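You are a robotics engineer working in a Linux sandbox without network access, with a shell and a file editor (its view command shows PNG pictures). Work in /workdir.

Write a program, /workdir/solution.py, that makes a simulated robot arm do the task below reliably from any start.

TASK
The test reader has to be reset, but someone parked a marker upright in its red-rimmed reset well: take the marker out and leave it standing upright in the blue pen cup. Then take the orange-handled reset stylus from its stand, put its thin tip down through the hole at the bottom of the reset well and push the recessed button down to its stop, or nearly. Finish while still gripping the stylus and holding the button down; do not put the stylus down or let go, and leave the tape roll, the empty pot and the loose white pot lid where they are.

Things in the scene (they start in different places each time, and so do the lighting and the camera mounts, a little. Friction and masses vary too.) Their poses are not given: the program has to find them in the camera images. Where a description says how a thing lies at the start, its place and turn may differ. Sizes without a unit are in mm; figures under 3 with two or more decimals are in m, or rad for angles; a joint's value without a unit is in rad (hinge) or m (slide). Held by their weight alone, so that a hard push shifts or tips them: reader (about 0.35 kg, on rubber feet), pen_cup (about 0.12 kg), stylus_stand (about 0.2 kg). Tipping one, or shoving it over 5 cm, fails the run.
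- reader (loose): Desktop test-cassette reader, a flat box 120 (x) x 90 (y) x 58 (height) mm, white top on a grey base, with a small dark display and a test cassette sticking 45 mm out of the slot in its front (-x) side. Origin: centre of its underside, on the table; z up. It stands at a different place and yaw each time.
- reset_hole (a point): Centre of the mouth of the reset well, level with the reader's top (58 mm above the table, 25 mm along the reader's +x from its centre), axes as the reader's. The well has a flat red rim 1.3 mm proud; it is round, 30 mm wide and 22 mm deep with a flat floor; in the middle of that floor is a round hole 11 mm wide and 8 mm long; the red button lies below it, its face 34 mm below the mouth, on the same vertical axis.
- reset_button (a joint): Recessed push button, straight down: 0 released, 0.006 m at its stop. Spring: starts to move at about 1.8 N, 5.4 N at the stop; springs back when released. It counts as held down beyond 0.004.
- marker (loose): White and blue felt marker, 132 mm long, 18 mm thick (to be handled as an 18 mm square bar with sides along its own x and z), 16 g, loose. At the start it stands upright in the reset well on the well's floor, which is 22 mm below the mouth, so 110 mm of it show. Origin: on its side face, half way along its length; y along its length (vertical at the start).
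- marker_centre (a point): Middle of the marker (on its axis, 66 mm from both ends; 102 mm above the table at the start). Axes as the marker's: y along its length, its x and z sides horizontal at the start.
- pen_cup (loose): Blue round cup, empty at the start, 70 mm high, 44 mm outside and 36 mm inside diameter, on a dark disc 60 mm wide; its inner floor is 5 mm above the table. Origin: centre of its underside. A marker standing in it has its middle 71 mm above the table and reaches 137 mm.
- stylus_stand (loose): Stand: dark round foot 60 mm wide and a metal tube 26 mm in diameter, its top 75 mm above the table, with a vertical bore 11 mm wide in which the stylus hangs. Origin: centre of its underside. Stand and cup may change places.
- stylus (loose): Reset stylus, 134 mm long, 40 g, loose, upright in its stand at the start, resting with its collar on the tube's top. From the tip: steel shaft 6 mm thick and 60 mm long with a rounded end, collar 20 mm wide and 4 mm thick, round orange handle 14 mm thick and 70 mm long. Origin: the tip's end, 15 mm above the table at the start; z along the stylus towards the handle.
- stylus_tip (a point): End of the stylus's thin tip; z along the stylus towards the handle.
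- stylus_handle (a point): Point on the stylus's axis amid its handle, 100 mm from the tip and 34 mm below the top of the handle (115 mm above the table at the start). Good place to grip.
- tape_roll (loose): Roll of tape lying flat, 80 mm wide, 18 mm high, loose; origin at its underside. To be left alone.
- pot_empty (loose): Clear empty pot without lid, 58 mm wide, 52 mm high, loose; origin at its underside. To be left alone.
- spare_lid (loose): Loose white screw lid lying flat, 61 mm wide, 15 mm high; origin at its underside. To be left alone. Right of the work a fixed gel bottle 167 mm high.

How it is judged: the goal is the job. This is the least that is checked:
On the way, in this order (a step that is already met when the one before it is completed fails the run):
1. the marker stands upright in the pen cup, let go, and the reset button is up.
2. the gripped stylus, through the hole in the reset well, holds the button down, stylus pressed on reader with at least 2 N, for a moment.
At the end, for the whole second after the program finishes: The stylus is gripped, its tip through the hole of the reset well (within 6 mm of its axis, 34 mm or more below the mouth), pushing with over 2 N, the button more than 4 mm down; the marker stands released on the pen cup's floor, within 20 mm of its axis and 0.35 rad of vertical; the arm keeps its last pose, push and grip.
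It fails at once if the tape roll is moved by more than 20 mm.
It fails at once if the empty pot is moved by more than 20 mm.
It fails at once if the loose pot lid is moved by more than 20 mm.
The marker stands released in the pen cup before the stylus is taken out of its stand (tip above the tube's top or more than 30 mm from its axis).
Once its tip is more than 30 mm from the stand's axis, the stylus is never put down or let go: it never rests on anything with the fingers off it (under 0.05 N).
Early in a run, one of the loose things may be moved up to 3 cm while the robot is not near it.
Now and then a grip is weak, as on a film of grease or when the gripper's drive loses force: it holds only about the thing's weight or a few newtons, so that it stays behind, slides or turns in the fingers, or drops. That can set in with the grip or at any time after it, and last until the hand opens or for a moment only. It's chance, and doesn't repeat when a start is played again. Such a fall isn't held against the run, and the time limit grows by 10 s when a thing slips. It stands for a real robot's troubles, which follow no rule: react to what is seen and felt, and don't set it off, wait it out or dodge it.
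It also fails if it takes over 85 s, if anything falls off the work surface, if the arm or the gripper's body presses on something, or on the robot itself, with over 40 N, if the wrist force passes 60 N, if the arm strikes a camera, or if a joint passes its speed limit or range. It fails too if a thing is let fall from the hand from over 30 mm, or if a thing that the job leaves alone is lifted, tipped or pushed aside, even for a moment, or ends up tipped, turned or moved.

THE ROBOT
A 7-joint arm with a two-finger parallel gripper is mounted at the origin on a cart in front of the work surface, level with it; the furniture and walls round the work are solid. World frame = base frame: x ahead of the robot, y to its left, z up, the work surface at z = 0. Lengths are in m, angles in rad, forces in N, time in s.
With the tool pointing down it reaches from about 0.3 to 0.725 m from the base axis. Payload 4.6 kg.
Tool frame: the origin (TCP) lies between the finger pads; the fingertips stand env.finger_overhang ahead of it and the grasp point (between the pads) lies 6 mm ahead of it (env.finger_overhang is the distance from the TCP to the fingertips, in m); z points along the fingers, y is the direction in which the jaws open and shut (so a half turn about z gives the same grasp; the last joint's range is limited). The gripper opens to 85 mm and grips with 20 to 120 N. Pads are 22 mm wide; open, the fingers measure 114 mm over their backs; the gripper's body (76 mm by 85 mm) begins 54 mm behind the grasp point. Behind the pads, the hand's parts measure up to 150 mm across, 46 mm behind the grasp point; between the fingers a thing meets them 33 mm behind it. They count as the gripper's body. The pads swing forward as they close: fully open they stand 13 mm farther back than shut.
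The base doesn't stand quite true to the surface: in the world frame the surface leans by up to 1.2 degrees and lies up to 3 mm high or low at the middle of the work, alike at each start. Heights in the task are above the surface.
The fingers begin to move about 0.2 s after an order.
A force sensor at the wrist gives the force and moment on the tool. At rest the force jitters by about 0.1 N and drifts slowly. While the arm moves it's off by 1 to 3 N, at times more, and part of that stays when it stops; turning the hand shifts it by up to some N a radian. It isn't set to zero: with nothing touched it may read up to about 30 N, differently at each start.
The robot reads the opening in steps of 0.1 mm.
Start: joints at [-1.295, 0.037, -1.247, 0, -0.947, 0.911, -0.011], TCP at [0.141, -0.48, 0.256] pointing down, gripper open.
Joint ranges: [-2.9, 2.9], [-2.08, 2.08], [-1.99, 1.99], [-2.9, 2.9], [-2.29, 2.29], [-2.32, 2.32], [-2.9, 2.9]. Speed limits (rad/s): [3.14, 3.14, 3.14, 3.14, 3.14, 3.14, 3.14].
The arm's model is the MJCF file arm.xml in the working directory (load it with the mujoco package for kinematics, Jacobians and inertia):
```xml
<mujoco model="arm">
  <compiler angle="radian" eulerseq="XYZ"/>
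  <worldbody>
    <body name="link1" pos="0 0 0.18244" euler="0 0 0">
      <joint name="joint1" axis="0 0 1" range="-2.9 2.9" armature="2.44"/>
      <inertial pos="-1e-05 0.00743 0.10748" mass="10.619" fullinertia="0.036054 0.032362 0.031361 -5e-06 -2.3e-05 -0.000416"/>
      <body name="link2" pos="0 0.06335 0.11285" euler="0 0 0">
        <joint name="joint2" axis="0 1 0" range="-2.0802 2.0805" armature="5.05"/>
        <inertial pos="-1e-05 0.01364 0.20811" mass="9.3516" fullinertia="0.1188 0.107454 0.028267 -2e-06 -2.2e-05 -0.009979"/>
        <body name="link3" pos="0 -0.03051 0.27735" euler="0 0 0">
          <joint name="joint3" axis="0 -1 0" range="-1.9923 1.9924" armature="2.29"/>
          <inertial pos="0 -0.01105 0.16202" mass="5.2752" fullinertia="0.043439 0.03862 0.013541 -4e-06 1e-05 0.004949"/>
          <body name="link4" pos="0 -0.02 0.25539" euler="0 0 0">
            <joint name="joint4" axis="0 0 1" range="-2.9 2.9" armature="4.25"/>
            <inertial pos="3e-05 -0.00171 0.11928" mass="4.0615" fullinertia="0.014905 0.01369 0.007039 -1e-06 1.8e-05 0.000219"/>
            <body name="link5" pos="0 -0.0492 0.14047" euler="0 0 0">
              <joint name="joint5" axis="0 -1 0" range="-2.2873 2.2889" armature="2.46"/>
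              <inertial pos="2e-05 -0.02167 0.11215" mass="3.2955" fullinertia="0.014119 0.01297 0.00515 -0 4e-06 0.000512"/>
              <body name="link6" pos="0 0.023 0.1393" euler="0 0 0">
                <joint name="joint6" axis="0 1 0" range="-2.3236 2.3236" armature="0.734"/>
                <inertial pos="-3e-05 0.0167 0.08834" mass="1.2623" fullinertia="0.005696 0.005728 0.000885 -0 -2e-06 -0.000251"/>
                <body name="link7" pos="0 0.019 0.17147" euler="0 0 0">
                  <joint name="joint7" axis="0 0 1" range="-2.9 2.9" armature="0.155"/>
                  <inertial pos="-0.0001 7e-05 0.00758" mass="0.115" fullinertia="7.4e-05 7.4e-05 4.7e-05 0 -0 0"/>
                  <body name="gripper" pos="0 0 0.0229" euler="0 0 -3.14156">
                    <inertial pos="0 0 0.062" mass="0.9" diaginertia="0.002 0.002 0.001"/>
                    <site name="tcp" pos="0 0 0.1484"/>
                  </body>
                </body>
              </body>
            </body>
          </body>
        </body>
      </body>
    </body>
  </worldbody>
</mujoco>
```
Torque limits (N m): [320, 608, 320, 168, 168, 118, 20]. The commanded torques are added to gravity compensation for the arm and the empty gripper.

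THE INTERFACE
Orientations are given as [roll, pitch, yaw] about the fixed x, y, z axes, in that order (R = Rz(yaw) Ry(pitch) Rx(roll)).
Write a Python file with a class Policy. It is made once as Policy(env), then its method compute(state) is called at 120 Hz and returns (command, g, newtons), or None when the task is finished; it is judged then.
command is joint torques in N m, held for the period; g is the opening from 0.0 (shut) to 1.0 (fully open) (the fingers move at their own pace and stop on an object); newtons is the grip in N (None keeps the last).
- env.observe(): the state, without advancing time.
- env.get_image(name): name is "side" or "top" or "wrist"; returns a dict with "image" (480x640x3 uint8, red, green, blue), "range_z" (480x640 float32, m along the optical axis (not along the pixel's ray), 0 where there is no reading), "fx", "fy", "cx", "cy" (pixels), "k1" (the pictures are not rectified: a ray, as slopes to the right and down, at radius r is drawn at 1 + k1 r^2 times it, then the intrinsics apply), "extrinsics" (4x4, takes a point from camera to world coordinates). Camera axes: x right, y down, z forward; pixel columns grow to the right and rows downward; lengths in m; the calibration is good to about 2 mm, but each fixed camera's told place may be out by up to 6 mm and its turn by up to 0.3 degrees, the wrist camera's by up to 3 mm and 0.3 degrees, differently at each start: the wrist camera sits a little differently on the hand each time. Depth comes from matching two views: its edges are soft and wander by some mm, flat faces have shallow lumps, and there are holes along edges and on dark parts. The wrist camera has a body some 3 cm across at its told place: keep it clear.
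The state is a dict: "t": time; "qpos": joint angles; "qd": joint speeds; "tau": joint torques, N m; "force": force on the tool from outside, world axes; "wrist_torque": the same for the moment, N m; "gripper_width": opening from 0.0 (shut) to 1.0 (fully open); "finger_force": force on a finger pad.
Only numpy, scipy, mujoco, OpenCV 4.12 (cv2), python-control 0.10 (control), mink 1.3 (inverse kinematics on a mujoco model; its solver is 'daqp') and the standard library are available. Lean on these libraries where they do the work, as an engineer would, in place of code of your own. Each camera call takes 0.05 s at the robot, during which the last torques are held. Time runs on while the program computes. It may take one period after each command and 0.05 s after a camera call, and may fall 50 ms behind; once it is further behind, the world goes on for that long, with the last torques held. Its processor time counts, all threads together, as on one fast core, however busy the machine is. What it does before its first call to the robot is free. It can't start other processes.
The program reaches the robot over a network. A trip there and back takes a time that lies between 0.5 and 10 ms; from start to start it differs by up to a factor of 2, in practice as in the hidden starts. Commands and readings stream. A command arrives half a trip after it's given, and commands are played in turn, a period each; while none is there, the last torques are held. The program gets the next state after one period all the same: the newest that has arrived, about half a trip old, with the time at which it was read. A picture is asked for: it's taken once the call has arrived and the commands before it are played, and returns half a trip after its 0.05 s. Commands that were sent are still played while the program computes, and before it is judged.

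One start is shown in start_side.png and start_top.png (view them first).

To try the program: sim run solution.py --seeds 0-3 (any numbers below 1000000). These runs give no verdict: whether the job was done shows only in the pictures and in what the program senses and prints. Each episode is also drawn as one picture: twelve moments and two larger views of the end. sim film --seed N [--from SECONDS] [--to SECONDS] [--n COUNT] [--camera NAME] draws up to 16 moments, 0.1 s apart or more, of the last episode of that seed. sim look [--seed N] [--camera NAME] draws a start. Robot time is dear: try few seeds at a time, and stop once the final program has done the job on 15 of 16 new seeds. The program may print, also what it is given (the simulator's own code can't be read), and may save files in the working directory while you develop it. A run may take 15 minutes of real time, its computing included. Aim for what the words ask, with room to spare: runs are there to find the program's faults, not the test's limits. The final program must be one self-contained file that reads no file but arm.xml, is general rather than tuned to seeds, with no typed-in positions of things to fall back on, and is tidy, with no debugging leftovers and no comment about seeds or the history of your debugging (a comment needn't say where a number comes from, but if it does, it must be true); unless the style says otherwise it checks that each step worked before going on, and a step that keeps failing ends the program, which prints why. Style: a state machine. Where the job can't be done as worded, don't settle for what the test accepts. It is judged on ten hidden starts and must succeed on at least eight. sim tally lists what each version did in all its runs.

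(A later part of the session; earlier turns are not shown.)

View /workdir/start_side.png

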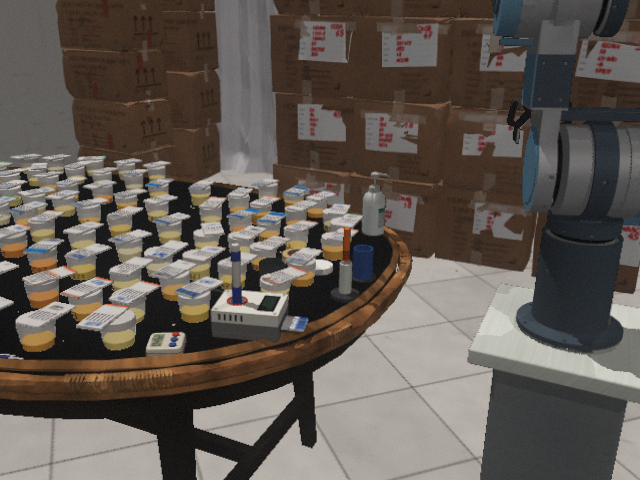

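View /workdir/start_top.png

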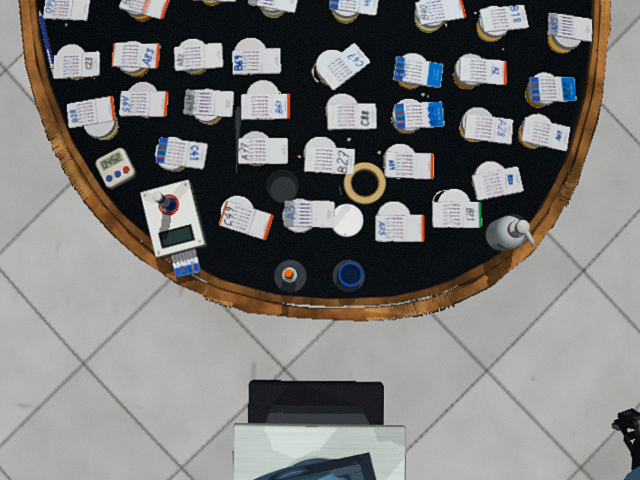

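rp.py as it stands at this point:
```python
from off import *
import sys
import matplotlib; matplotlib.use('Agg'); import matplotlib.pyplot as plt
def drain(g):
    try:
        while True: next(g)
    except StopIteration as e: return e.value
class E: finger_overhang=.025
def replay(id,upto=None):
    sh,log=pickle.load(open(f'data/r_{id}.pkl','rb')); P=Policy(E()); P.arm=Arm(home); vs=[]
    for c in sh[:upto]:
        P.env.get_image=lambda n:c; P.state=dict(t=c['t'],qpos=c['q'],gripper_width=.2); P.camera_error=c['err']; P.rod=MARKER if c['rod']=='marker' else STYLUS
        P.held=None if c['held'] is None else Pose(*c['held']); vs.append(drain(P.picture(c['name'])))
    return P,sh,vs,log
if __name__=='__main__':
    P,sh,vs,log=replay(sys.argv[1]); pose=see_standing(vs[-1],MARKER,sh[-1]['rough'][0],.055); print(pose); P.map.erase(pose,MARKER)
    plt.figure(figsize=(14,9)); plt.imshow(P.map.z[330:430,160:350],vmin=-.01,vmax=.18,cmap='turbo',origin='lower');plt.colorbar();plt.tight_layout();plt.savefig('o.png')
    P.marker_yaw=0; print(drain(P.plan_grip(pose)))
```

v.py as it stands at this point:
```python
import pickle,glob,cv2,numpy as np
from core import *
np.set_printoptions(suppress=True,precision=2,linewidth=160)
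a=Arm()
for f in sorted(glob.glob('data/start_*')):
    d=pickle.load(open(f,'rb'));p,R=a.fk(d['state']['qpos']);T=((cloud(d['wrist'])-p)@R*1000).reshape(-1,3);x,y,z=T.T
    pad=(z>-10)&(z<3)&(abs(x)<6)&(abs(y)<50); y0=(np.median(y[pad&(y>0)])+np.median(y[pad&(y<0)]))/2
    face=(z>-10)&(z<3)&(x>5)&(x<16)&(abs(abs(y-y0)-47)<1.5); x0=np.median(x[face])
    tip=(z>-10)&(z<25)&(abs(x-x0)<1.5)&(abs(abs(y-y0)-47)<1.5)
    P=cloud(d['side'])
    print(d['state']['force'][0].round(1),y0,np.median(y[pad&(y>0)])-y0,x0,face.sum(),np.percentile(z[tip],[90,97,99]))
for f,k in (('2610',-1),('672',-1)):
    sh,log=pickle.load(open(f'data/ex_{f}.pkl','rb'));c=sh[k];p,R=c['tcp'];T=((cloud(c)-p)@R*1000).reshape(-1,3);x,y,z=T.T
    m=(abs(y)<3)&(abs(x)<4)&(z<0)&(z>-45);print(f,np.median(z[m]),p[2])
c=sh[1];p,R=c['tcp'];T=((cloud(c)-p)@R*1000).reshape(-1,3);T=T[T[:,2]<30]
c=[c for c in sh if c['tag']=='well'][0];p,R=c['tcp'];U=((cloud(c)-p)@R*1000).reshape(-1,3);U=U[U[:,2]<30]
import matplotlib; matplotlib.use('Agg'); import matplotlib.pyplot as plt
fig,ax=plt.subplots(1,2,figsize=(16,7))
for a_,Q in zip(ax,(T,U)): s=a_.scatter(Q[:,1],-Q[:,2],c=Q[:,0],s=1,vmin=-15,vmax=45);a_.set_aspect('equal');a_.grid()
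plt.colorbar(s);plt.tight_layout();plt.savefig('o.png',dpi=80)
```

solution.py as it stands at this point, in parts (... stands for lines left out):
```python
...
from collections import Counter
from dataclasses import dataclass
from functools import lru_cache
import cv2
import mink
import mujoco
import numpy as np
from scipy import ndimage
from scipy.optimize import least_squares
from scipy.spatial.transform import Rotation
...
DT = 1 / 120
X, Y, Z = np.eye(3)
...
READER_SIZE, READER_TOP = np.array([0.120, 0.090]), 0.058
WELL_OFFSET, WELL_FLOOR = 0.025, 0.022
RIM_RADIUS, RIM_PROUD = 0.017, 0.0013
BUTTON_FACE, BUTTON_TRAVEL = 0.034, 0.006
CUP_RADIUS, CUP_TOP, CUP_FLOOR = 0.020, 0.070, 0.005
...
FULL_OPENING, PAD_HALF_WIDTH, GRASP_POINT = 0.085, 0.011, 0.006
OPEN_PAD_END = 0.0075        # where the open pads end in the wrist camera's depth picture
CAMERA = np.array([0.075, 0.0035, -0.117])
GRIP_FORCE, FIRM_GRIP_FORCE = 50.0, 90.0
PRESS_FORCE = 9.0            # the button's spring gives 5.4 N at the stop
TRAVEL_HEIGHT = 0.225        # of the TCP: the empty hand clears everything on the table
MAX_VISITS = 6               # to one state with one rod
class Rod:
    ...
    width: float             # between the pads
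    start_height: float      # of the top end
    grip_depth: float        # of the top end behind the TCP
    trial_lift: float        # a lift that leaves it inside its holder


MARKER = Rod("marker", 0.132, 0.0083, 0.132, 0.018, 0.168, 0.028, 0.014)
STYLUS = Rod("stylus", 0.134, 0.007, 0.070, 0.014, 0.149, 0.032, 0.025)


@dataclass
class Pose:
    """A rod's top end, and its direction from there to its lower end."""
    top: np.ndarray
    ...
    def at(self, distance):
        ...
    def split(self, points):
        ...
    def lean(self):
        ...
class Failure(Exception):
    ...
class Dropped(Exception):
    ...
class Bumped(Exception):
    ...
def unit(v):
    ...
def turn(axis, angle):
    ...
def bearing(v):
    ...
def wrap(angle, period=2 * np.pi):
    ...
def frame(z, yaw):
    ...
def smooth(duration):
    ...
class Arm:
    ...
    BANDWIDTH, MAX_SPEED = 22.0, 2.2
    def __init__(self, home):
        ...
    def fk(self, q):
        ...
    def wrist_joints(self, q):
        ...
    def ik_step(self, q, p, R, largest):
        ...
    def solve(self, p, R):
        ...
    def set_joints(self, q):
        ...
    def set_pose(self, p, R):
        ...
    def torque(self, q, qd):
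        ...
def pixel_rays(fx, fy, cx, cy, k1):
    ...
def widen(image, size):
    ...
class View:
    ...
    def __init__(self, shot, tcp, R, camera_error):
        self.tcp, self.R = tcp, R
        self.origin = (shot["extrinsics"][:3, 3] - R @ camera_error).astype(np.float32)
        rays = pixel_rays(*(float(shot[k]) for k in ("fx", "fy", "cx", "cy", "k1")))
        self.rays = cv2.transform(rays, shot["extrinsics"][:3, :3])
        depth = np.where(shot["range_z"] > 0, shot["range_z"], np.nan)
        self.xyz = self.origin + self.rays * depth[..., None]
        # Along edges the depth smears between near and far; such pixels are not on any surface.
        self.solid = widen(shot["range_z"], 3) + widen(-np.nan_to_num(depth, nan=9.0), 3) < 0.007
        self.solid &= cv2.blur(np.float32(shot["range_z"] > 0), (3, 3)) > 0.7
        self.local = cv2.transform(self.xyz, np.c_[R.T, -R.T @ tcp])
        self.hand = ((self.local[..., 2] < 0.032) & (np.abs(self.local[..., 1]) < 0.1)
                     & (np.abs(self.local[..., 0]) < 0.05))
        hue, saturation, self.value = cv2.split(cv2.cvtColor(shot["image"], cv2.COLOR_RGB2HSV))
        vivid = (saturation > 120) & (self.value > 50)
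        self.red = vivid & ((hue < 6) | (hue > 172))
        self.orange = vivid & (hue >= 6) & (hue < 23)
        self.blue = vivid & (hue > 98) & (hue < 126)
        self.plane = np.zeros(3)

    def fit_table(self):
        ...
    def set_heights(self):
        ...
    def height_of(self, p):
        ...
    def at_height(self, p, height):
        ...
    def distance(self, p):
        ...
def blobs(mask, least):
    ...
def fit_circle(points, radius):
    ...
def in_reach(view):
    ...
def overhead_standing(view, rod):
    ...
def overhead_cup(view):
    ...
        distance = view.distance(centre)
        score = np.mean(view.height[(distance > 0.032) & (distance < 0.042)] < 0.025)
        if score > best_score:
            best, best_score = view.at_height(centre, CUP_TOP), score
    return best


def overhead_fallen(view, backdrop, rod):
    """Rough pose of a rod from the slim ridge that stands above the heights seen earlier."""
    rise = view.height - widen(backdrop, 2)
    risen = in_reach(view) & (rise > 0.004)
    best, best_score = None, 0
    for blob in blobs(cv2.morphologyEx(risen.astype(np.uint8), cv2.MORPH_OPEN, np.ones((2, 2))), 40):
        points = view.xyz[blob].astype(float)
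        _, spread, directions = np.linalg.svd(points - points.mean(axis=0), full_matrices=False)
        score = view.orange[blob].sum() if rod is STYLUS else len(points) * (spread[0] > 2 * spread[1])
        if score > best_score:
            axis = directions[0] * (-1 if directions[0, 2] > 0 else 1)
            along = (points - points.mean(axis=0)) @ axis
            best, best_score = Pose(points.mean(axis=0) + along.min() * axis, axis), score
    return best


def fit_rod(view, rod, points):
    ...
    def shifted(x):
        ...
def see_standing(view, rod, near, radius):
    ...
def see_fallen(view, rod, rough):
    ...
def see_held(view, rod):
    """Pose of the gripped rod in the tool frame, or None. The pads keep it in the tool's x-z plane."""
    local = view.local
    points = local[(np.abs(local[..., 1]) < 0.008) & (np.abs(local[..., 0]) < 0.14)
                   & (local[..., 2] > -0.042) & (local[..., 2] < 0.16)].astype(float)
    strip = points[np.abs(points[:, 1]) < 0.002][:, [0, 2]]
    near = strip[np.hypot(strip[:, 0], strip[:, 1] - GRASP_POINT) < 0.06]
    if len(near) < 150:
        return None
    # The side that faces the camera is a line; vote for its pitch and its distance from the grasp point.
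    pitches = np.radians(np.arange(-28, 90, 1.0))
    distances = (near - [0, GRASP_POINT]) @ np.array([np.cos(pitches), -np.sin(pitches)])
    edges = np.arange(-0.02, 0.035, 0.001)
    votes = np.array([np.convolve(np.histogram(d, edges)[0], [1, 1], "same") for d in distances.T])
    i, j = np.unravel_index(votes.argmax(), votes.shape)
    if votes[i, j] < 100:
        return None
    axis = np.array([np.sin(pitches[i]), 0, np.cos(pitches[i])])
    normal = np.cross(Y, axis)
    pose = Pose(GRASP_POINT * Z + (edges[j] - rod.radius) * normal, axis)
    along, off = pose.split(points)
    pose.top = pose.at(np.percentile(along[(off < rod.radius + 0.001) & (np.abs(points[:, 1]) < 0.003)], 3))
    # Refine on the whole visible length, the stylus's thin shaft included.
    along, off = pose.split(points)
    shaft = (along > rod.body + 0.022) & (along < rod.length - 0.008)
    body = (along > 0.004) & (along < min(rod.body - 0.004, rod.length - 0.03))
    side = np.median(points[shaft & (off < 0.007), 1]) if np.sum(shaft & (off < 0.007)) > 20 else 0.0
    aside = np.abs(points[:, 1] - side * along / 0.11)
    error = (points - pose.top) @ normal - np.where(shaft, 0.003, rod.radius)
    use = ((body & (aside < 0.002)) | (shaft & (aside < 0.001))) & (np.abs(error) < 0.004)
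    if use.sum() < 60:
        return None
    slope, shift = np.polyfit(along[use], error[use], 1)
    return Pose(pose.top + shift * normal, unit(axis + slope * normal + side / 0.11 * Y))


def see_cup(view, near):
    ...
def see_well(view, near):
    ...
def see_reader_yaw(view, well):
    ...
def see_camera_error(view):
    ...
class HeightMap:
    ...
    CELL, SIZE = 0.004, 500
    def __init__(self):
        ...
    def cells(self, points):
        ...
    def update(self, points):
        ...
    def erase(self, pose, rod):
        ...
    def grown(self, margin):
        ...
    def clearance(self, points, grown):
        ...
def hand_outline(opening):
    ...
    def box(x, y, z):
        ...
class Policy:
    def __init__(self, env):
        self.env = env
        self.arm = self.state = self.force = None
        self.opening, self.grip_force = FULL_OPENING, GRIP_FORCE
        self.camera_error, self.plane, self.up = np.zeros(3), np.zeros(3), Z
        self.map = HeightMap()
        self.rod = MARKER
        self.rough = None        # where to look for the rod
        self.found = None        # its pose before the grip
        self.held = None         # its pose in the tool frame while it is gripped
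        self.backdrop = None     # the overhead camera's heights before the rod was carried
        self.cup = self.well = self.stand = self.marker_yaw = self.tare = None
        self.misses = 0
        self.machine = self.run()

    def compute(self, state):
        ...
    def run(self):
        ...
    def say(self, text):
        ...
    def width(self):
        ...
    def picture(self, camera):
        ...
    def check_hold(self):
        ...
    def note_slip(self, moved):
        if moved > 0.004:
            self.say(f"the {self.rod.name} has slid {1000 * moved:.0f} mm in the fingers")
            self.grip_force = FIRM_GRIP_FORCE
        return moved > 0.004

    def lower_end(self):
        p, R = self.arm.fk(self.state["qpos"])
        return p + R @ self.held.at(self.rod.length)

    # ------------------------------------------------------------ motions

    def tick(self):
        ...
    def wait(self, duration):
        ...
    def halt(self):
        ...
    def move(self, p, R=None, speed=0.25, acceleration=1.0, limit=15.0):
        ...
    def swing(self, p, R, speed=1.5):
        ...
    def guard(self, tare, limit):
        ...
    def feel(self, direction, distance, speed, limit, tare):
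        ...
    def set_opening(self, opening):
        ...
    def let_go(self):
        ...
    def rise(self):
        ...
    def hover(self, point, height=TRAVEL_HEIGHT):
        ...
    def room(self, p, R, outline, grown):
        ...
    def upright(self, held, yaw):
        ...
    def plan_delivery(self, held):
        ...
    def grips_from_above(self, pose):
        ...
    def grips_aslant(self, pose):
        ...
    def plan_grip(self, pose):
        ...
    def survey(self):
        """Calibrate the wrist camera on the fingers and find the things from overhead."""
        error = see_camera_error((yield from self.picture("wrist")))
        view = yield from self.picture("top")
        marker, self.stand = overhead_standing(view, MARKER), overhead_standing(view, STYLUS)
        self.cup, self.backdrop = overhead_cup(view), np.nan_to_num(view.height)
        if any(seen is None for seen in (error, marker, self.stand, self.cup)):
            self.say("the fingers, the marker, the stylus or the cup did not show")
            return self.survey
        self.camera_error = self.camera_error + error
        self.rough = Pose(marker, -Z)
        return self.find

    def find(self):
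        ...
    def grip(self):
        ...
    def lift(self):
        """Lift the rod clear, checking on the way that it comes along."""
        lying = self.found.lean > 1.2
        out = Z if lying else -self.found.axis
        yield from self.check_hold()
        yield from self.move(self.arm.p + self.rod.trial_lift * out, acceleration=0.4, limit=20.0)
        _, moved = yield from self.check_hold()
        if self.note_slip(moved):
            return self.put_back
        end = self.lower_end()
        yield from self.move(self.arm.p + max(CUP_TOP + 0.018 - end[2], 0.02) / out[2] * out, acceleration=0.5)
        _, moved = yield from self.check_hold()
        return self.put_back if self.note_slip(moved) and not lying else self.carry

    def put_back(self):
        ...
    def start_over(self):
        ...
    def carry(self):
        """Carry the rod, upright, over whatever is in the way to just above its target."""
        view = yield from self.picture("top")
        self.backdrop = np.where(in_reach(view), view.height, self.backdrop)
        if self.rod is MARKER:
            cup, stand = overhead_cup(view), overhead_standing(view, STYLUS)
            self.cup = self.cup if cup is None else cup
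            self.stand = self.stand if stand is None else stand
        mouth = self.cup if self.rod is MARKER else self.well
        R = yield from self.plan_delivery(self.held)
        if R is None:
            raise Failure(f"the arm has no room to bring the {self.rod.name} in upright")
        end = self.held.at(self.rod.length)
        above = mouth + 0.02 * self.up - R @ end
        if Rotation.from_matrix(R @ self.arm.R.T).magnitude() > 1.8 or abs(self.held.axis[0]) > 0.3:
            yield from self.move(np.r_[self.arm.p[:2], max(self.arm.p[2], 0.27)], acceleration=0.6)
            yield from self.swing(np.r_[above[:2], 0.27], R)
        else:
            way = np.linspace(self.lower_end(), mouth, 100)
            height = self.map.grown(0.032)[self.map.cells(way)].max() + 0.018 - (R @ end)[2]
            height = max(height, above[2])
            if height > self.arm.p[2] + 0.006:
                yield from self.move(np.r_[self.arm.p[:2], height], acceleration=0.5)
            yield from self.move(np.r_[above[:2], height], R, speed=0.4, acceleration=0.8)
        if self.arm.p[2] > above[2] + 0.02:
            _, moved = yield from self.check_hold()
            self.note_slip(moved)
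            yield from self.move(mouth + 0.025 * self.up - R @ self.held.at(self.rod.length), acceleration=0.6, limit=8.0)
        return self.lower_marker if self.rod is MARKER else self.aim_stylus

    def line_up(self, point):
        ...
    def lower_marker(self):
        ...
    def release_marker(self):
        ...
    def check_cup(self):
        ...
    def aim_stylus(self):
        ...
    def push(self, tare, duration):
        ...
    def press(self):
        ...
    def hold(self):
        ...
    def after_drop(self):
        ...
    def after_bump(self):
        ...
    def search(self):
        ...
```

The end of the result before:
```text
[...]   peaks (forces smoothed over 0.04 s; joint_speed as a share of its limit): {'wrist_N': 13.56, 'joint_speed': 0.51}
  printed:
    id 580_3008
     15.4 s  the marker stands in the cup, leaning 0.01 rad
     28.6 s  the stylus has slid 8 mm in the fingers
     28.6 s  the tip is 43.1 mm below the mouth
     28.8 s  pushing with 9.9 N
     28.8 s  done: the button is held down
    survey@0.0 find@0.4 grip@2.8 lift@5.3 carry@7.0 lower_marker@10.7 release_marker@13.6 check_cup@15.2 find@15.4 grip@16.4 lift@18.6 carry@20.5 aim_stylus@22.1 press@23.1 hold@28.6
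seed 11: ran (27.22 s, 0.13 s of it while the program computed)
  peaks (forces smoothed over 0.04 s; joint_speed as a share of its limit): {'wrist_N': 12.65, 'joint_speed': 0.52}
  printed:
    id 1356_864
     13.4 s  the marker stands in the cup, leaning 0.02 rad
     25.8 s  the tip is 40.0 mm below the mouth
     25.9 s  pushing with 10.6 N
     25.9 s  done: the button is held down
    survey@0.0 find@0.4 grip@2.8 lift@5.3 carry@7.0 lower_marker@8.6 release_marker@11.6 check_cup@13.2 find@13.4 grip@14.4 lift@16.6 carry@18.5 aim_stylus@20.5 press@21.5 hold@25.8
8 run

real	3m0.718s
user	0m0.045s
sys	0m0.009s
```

```bash
cd /workdir; cat > v.py <<'E'
from rp import *
P,sh,vs,log=replay('580_3008')
fig,ax=plt.subplots(1,5,figsize=(18,9))
for a,k in((0,-2),(2,-1)):
    v=vs[k];T=v.local*1000;m=(abs(T[...,1])<2)&(abs(T[...,0])<30)&(T[...,2]<160);ax[a].scatter(T[m][:,0],-T[m][:,2],s=2);ax[a].grid();ax[a].set_aspect('equal');ax[a+1].imshow(sh[k]['image'][200:480,260:380]);print(see_held(v,STYLUS))
L=log[log[:,0]>23];ax[4].plot(L[:,15]*1000,L[:,10]-L[0,10]);ax[4].grid();print(L[::40,12])
plt.tight_layout();plt.savefig('o.png',dpi=80)
for c in sh: print(c['t'],c['name'],arm.fk(c['q'])[0],c['q'][6].round(2),c['held'])
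E
python v.py
cat > inj_tail.py <<'E'

_B2=Policy
class Policy(_B2):
    t0=None; fired=False
    def compute(s,st):
        r=super().compute(st)
        if r is None: return r
        rod,state,when=INJ
        if not s.fired and s.rod.name==rod and s.trace[-1][0]==state and st['t']>s.trace[-1][1]+when: s.fired=True; s.t0=st['t']; print('inject',st['t'])
        if s.t0 is not None and st['t']<s.t0+.15: return r[0],.3,r[2]
        return r
E
(cat solution.py dbg_tail.py inj_tail.py; echo "INJ=('marker','carry',0.95)") > inj.py; sim run inj.py --seeds 4-5
```

View /workdir/o.png

```text
Pose(top=array([-0.0013,  0.    , -0.0331]), axis=array([-0.0032, -0.0033,  1.    ]))
Pose(top=array([-0.0011,  0.    , -0.041 ]), axis=array([-0.0034,  0.0036,  1.    ]))
[23.4995 23.4915 23.4914 23.491  23.4912 23.4915 23.4912 23.4914 23.4908 23.6089 23.4935 23.4979 23.4901 23.4937 23.5481 23.8158 23.6161 23.5031]
0.1167 wrist [ 0.1414 -0.4794  0.256 ] -0.01 None
0.3083 top [ 0.1414 -0.4794  0.256 ] -0.01 None
2.7 wrist [0.5592 0.2826 0.225 ] -0.01 None
5.375 wrist [0.5609 0.2826 0.1348] 0.74 (array([ 0.   , -0.   , -0.028]), array([0., 0., 1.]))
6.0167 wrist [0.5612 0.2827 0.1486] 0.74 (array([-0.0008,  0.    , -0.0288]), array([0.0071, 0.    , 1.    ]))
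6.9083 wrist [0.5606 0.2825 0.1914] 0.74 (array([-0.0007,  0.    , -0.0288]), array([0.0052, 0.    , 1.    ]))
7.1083 top [0.5606 0.2825 0.1914] 0.74 (array([-0.0007,  0.    , -0.0289]), array([0.006, 0.   , 1.   ]))
9.9417 wrist [ 0.4452 -0.0945  0.239 ] -0.01 (array([-0.0007,  0.    , -0.0289]), array([0.006, 0.   , 1.   ]))
10.8083 wrist [ 0.4451 -0.0945  0.1919] -0.01 (array([-0.0008,  0.    , -0.0289]), array([0.008, 0.   , 1.   ]))
13.475 wrist [ 0.4464 -0.0965  0.1064] -0.01 (array([-0.0007,  0.    , -0.0289]), array([0.0071, 0.    , 1.    ]))
15.3083 wrist [ 0.4463 -0.0962  0.2255] -0.01 None
16.3 wrist [0.4484 0.0586 0.225 ] -0.01 None
18.7 wrist [0.4531 0.0586 0.1131] -0.01 (array([-0.   ,  0.   , -0.032]), array([-0.,  0.,  1.]))
19.4917 wrist [0.4531 0.0585 0.1381] -0.01 (array([-0.0013,  0.    , -0.0331]), array([-0.0027,  0.    ,  1.    ]))
20.4583 wrist [0.4527 0.0589 0.189 ] -0.01 (array([-0.0014,  0.    , -0.0331]), array([0.005 , 0.0022, 1.    ]))
20.65 top [0.4527 0.059  0.189 ] -0.01 (array([-0.0012,  0.    , -0.0331]), array([-0.0032, -0.0047,  1.    ]))
22.1833 wrist [0.561  0.2823 0.1849] -0.0 (array([-0.0012,  0.    , -0.0331]), array([-0.0032, -0.0047,  1.    ]))
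22.975 wrist [0.5612 0.2824 0.1597] -0.0 (array([-0.0012,  0.    , -0.033 ]), array([-0.0031, -0.0043,  1.    ]))
28.5417 wrist [0.5618 0.2818 0.1026] -0.0 (array([-0.0013,  0.    , -0.0331]), array([-0.0032, -0.0033,  1.    ]))
seed 4: ran (12.69 s, 0.11 s of it while the program computed)
  peaks (forces smoothed over 0.04 s; joint_speed as a share of its limit): {'wrist_N': 2.78, 'joint_speed': 0.51}
  printed:
    id 2035_168
    inject 7.9583
      8.4 s  the marker has left the fingers
      9.8 s  the marker is not standing in the cup
    Traceback (most recent call last):
      File "/workdir/inj.py", line 1083, in compute
        try: r=super().compute(st)
               ~~~~~~~~~~~~~~~^^^^
      File "/workdir/inj.py", line 571, in compute
        next(self.machine)
        ~~~~^^^^^^^^^^^^^^
      File "/workdir/inj.py", line 584, in run
        step = yield from step()
               ^^^^^^^^^^^^^^^^^
      File "/workdir/inj.py", line 1063, in search
        self.rough = overhead_fallen(view, self.backdrop, self.rod) if top is None else Pose(top, -Z)
                     ~~~~~~~~~~~~~~~^^^^^^^^^^^^^^^^^^^^^^^^^^^^^^^
      File "/workdir/inj.py", line 335, in overhead_fallen
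        _, spread, directions = np.linalg.svd(points - points.mean(axis=0), full_matrices=False)
                                ~~~~~~~~~~~~~^^^^^^^^^^^^^^^^^^^^^^^^^^^^^^^^^^^^^^^^^^^^^^^^^^^
    numpy.linalg.LinAlgError: SVD did not converge
    
    survey@0.0 find@0.4 grip@2.8 lift@5.3 carry@7.0 after_drop@8.4 check_cup@9.6 search@9.8
seed 5: ran (12.32 s)
  peaks (forces smoothed over 0.04 s; joint_speed as a share of its limit): {'wrist_N': 4.86, 'joint_speed': 0.49}
  printed:
    id 401_2046
    inject 7.7583
      8.2 s  the marker has left the fingers
    Traceback (most recent call last):
      File "/workdir/inj.py", line 1083, in compute
        try: r=super().compute(st)
               ~~~~~~~~~~~~~~~^^^^
      File "/workdir/inj.py", line 571, in compute
        next(self.machine)
        ~~~~^^^^^^^^^^^^^^
      File "/workdir/inj.py", line 584, in run
        step = yield from step()
               ^^^^^^^^^^^^^^^^^
      File "/workdir/inj.py", line 1063, in search
        self.rough = overhead_fallen(view, self.backdrop, self.rod) if top is None else Pose(top, -Z)
                     ~~~~~~~~~~~~~~~^^^^^^^^^^^^^^^^^^^^^^^^^^^^^^^
      File "/workdir/inj.py", line 335, in overhead_fallen
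        _, spread, directions = np.linalg.svd(points - points.mean(axis=0), full_matrices=False)
                                ~~~~~~~~~~~~~^^^^^^^^^^^^^^^^^^^^^^^^^^^^^^^^^^^^^^^^^^^^^^^^^^^
    numpy.linalg.LinAlgError: SVD did not converge
    
    survey@0.0 find@0.4 grip@2.8 lift@5.1 carry@6.8 after_drop@8.2 search@9.4
seed 4 drawn, picture: /workdir/pics/film_29_4.png
seed 5 drawn, picture: /workdir/pics/film_29_5.png
2 run
```

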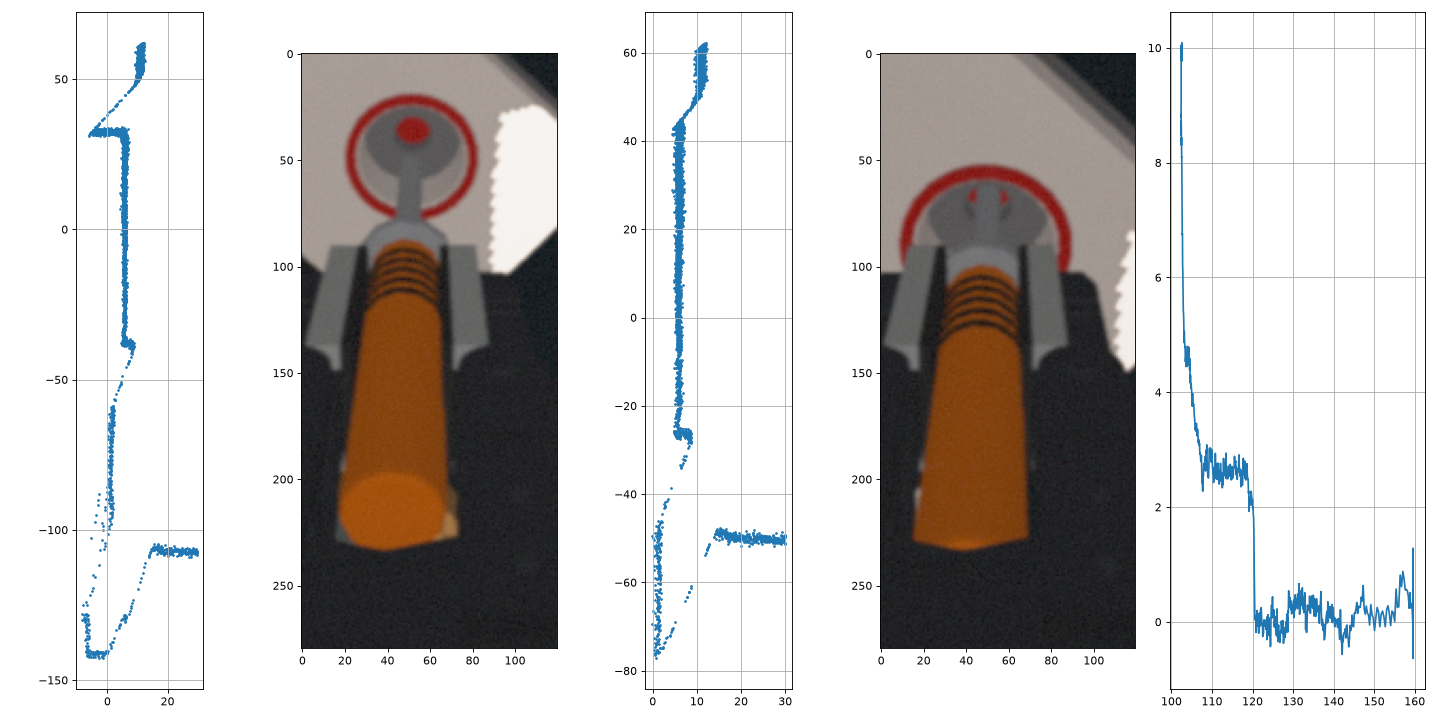

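```bash
cd /workdir; python - <<'E'
s=open('solution.py').read()
s=s.replace("local[..., 2] > -0.042","local[..., 2] > -0.046").replace("0.149, 0.032, 0.025","0.149, 0.040, 0.025")
s=s.replace("blobs(cv2.morphologyEx(risen.astype(np.uint8), cv2.MORPH_OPEN, np.ones((2, 2))), 40)","blobs(ndimage.binary_opening(risen, np.ones((2, 2))), 40)")
open('solution.py','w').write(s)
E
cat > v.py <<'E'
from rp import *
fig,ax=plt.subplots(3,2,figsize=(18,14))
for f in glob.glob('data/r_*'):
    L=pickle.load(open(f,'rb'))[1]; ax[0,0].plot(L[:,0],L[:,12]); ax[0,1].plot(L[:,0],L[:,11])
for i,id in enumerate(('2035_168','401_2046')):
    P,sh,vs,log=replay(id); tops=[v for v,c in zip(vs,sh) if c['name']=='top']
    b=np.nan_to_num(tops[0].height)
    for v in tops[1:-1]: b=np.where(in_reach(v),v.height,b)
    print(overhead_fallen(tops[-1],b,MARKER))
    ax[i+1,0].imshow(sh[-1]['image'][120:340,100:560]);ax[i+1,1].imshow((tops[-1].height-widen(b,2))[120:340,100:560],vmin=0,vmax=.02)
plt.tight_layout();plt.savefig('o.png',dpi=90)
E
python v.py; wc -l solution.py
```

View /workdir/o.png

```text
Pose(top=array([0.4563, 0.0115, 0.0096]), axis=array([ 0.2774,  0.9568, -0.0872]))
Pose(top=array([ 0.3821, -0.0278,  0.007 ]), axis=array([ 0.7247,  0.6884, -0.0303]))
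1068 solution.py
```

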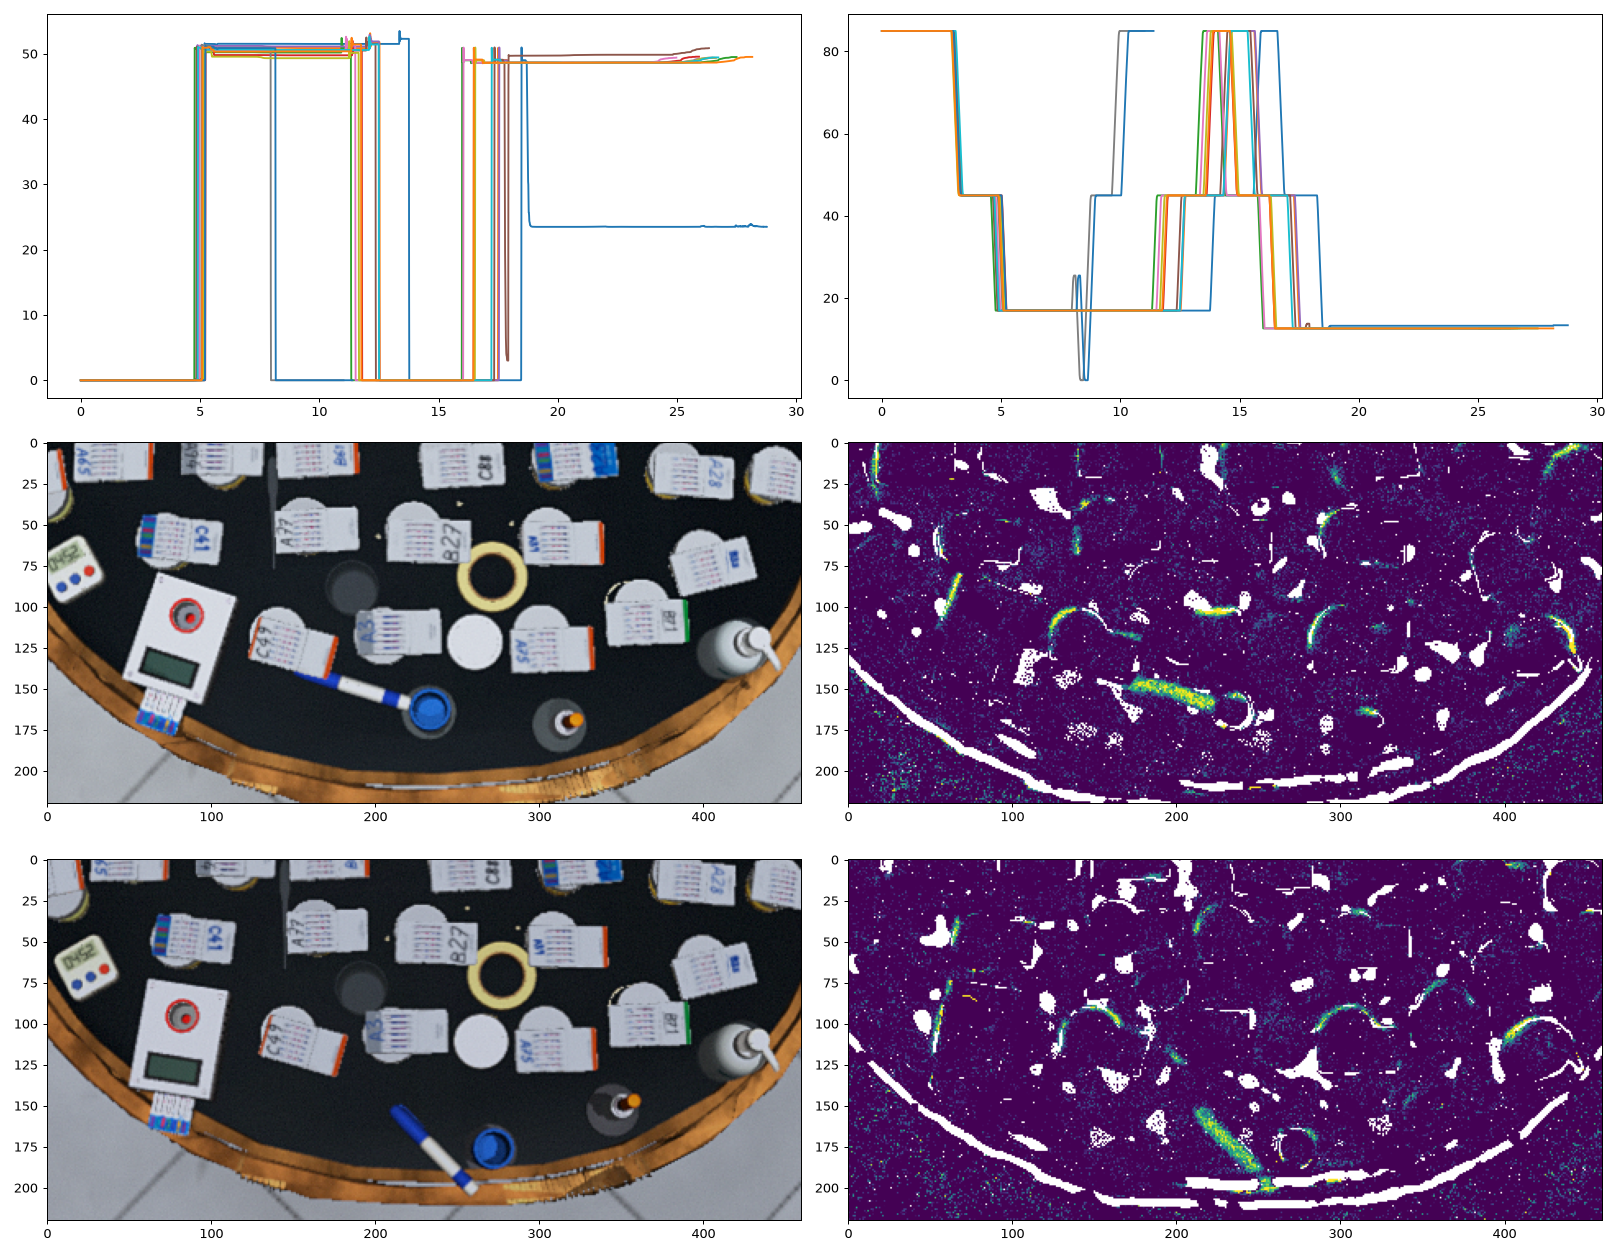

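```bash
cd /workdir; python - <<'E'
s=open('solution.py').read()
s=s.replace('''def overhead_fallen(view, backdrop, rod):
    """Rough pose of a rod from the slim ridge that stands above the heights seen earlier."""
    rise = view.height - widen(backdrop, 2)
    risen = in_reach(view) & (rise > 0.004)
''','''def layers(view):
    """Red, green, blue and height of each pixel."""
    return np.dstack([view.image, np.nan_to_num(view.height)])


def overhead_fallen(view, backdrop, rod):
    """Rough pose of a rod from the slim patch that has both risen and changed colour."""
    change = layers(view) - backdrop
    risen = in_reach(view) & (change[..., 3] > 0.004) & (np.abs(change[..., :3]).max(axis=2) > 25)
''')
s=s.replace('''        hue, saturation, self.value = cv2.split(cv2.cvtColor(shot["image"], cv2.COLOR_RGB2HSV))''','''        self.image = shot["image"]
        hue, saturation, self.value = cv2.split(cv2.cvtColor(self.image, cv2.COLOR_RGB2HSV))''')
s=s.replace("overhead_cup(view), np.nan_to_num(view.height)","overhead_cup(view), layers(view)")
s=s.replace("np.where(in_reach(view), view.height, self.backdrop)","np.where(in_reach(view)[..., None], layers(view), self.backdrop)")
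s=s.replace("# the overhead camera's heights before the rod was carried","# the overhead view before the rod was carried")
s=s.replace('''        return moved > 0.004

''','''        return moved > 0.004

    def grip_is_weak(self):
        weak = self.state["finger_force"] < 0.65 * GRIP_FORCE
        if weak:
            self.say(f"the pads press with only {self.state['finger_force']:.0f} N")
        return weak

''')
s=s.replace('''        if self.note_slip(moved):
            return self.put_back''','''        if self.note_slip(moved) or self.grip_is_weak():
            return self.put_back''')
s=s.replace("return self.put_back if self.note_slip(moved) and not lying else self.carry","slipping = self.note_slip(moved) or self.grip_is_weak()\n        return self.put_back if slipping and not lying else self.carry")
open('solution.py','w').write(s)
E
(cat solution.py dbg_tail.py inj_tail.py; echo "INJ=('marker','carry',0.95)") > inj.py; sim run inj.py --seeds 4-5
```

```text
seed 4: ran (14.38 s)
  peaks (forces smoothed over 0.04 s; joint_speed as a share of its limit): {'wrist_N': 2.5, 'joint_speed': 0.51}
  printed:
    id 2035_168
    inject 7.8583
      8.3 s  the marker has left the fingers
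      9.7 s  the marker is not standing in the cup
     13.1 s  giving up: there is no room to grip the marker where it is
    survey@0.0 find@0.4 grip@2.7 lift@5.2 carry@6.9 after_drop@8.3 check_cup@9.5 search@9.7 find@11.3 grip@12.7
seed 5: ran (79.0 s)
  peaks (forces smoothed over 0.04 s; joint_speed as a share of its limit): {'wrist_N': 16.52, 'joint_speed': 0.49}
  printed:
    id 401_2046
    inject 7.7583
      8.2 s  the marker has left the fingers
     19.8 s  the marker has slid 12 mm in the fingers
     33.5 s  the marker has slid 10 mm in the fingers
     47.2 s  the marker has slid 11 mm in the fingers
     61.0 s  the marker has slid 8 mm in the fingers
     74.6 s  the marker has slid 7 mm in the fingers
     77.7 s  giving up: 'find' keeps failing with the marker
    survey@0.0 find@0.4 grip@2.8 lift@5.1 carry@6.8 after_drop@8.2 search@9.4 find@11.0 grip@12.6 lift@18.9 put_back@19.8 start_over@20.7 find@22.9 grip@26.3 lift@32.6 put_back@33.5 start_over@34.5 find@36.6 grip@40.0 lift@46.4 put_back@47.2 start_over@48.2 find@50.3 grip@53.8 lift@60.1 put_back@61.0 start_over@61.9 find@64.1 grip@67.5 lift@73.7 put_back@74.6 start_over@75.5
seed 4 drawn, picture: /workdir/pics/film_31_4.png
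seed 5 drawn, picture: /workdir/pics/film_31_5.png
2 run
```

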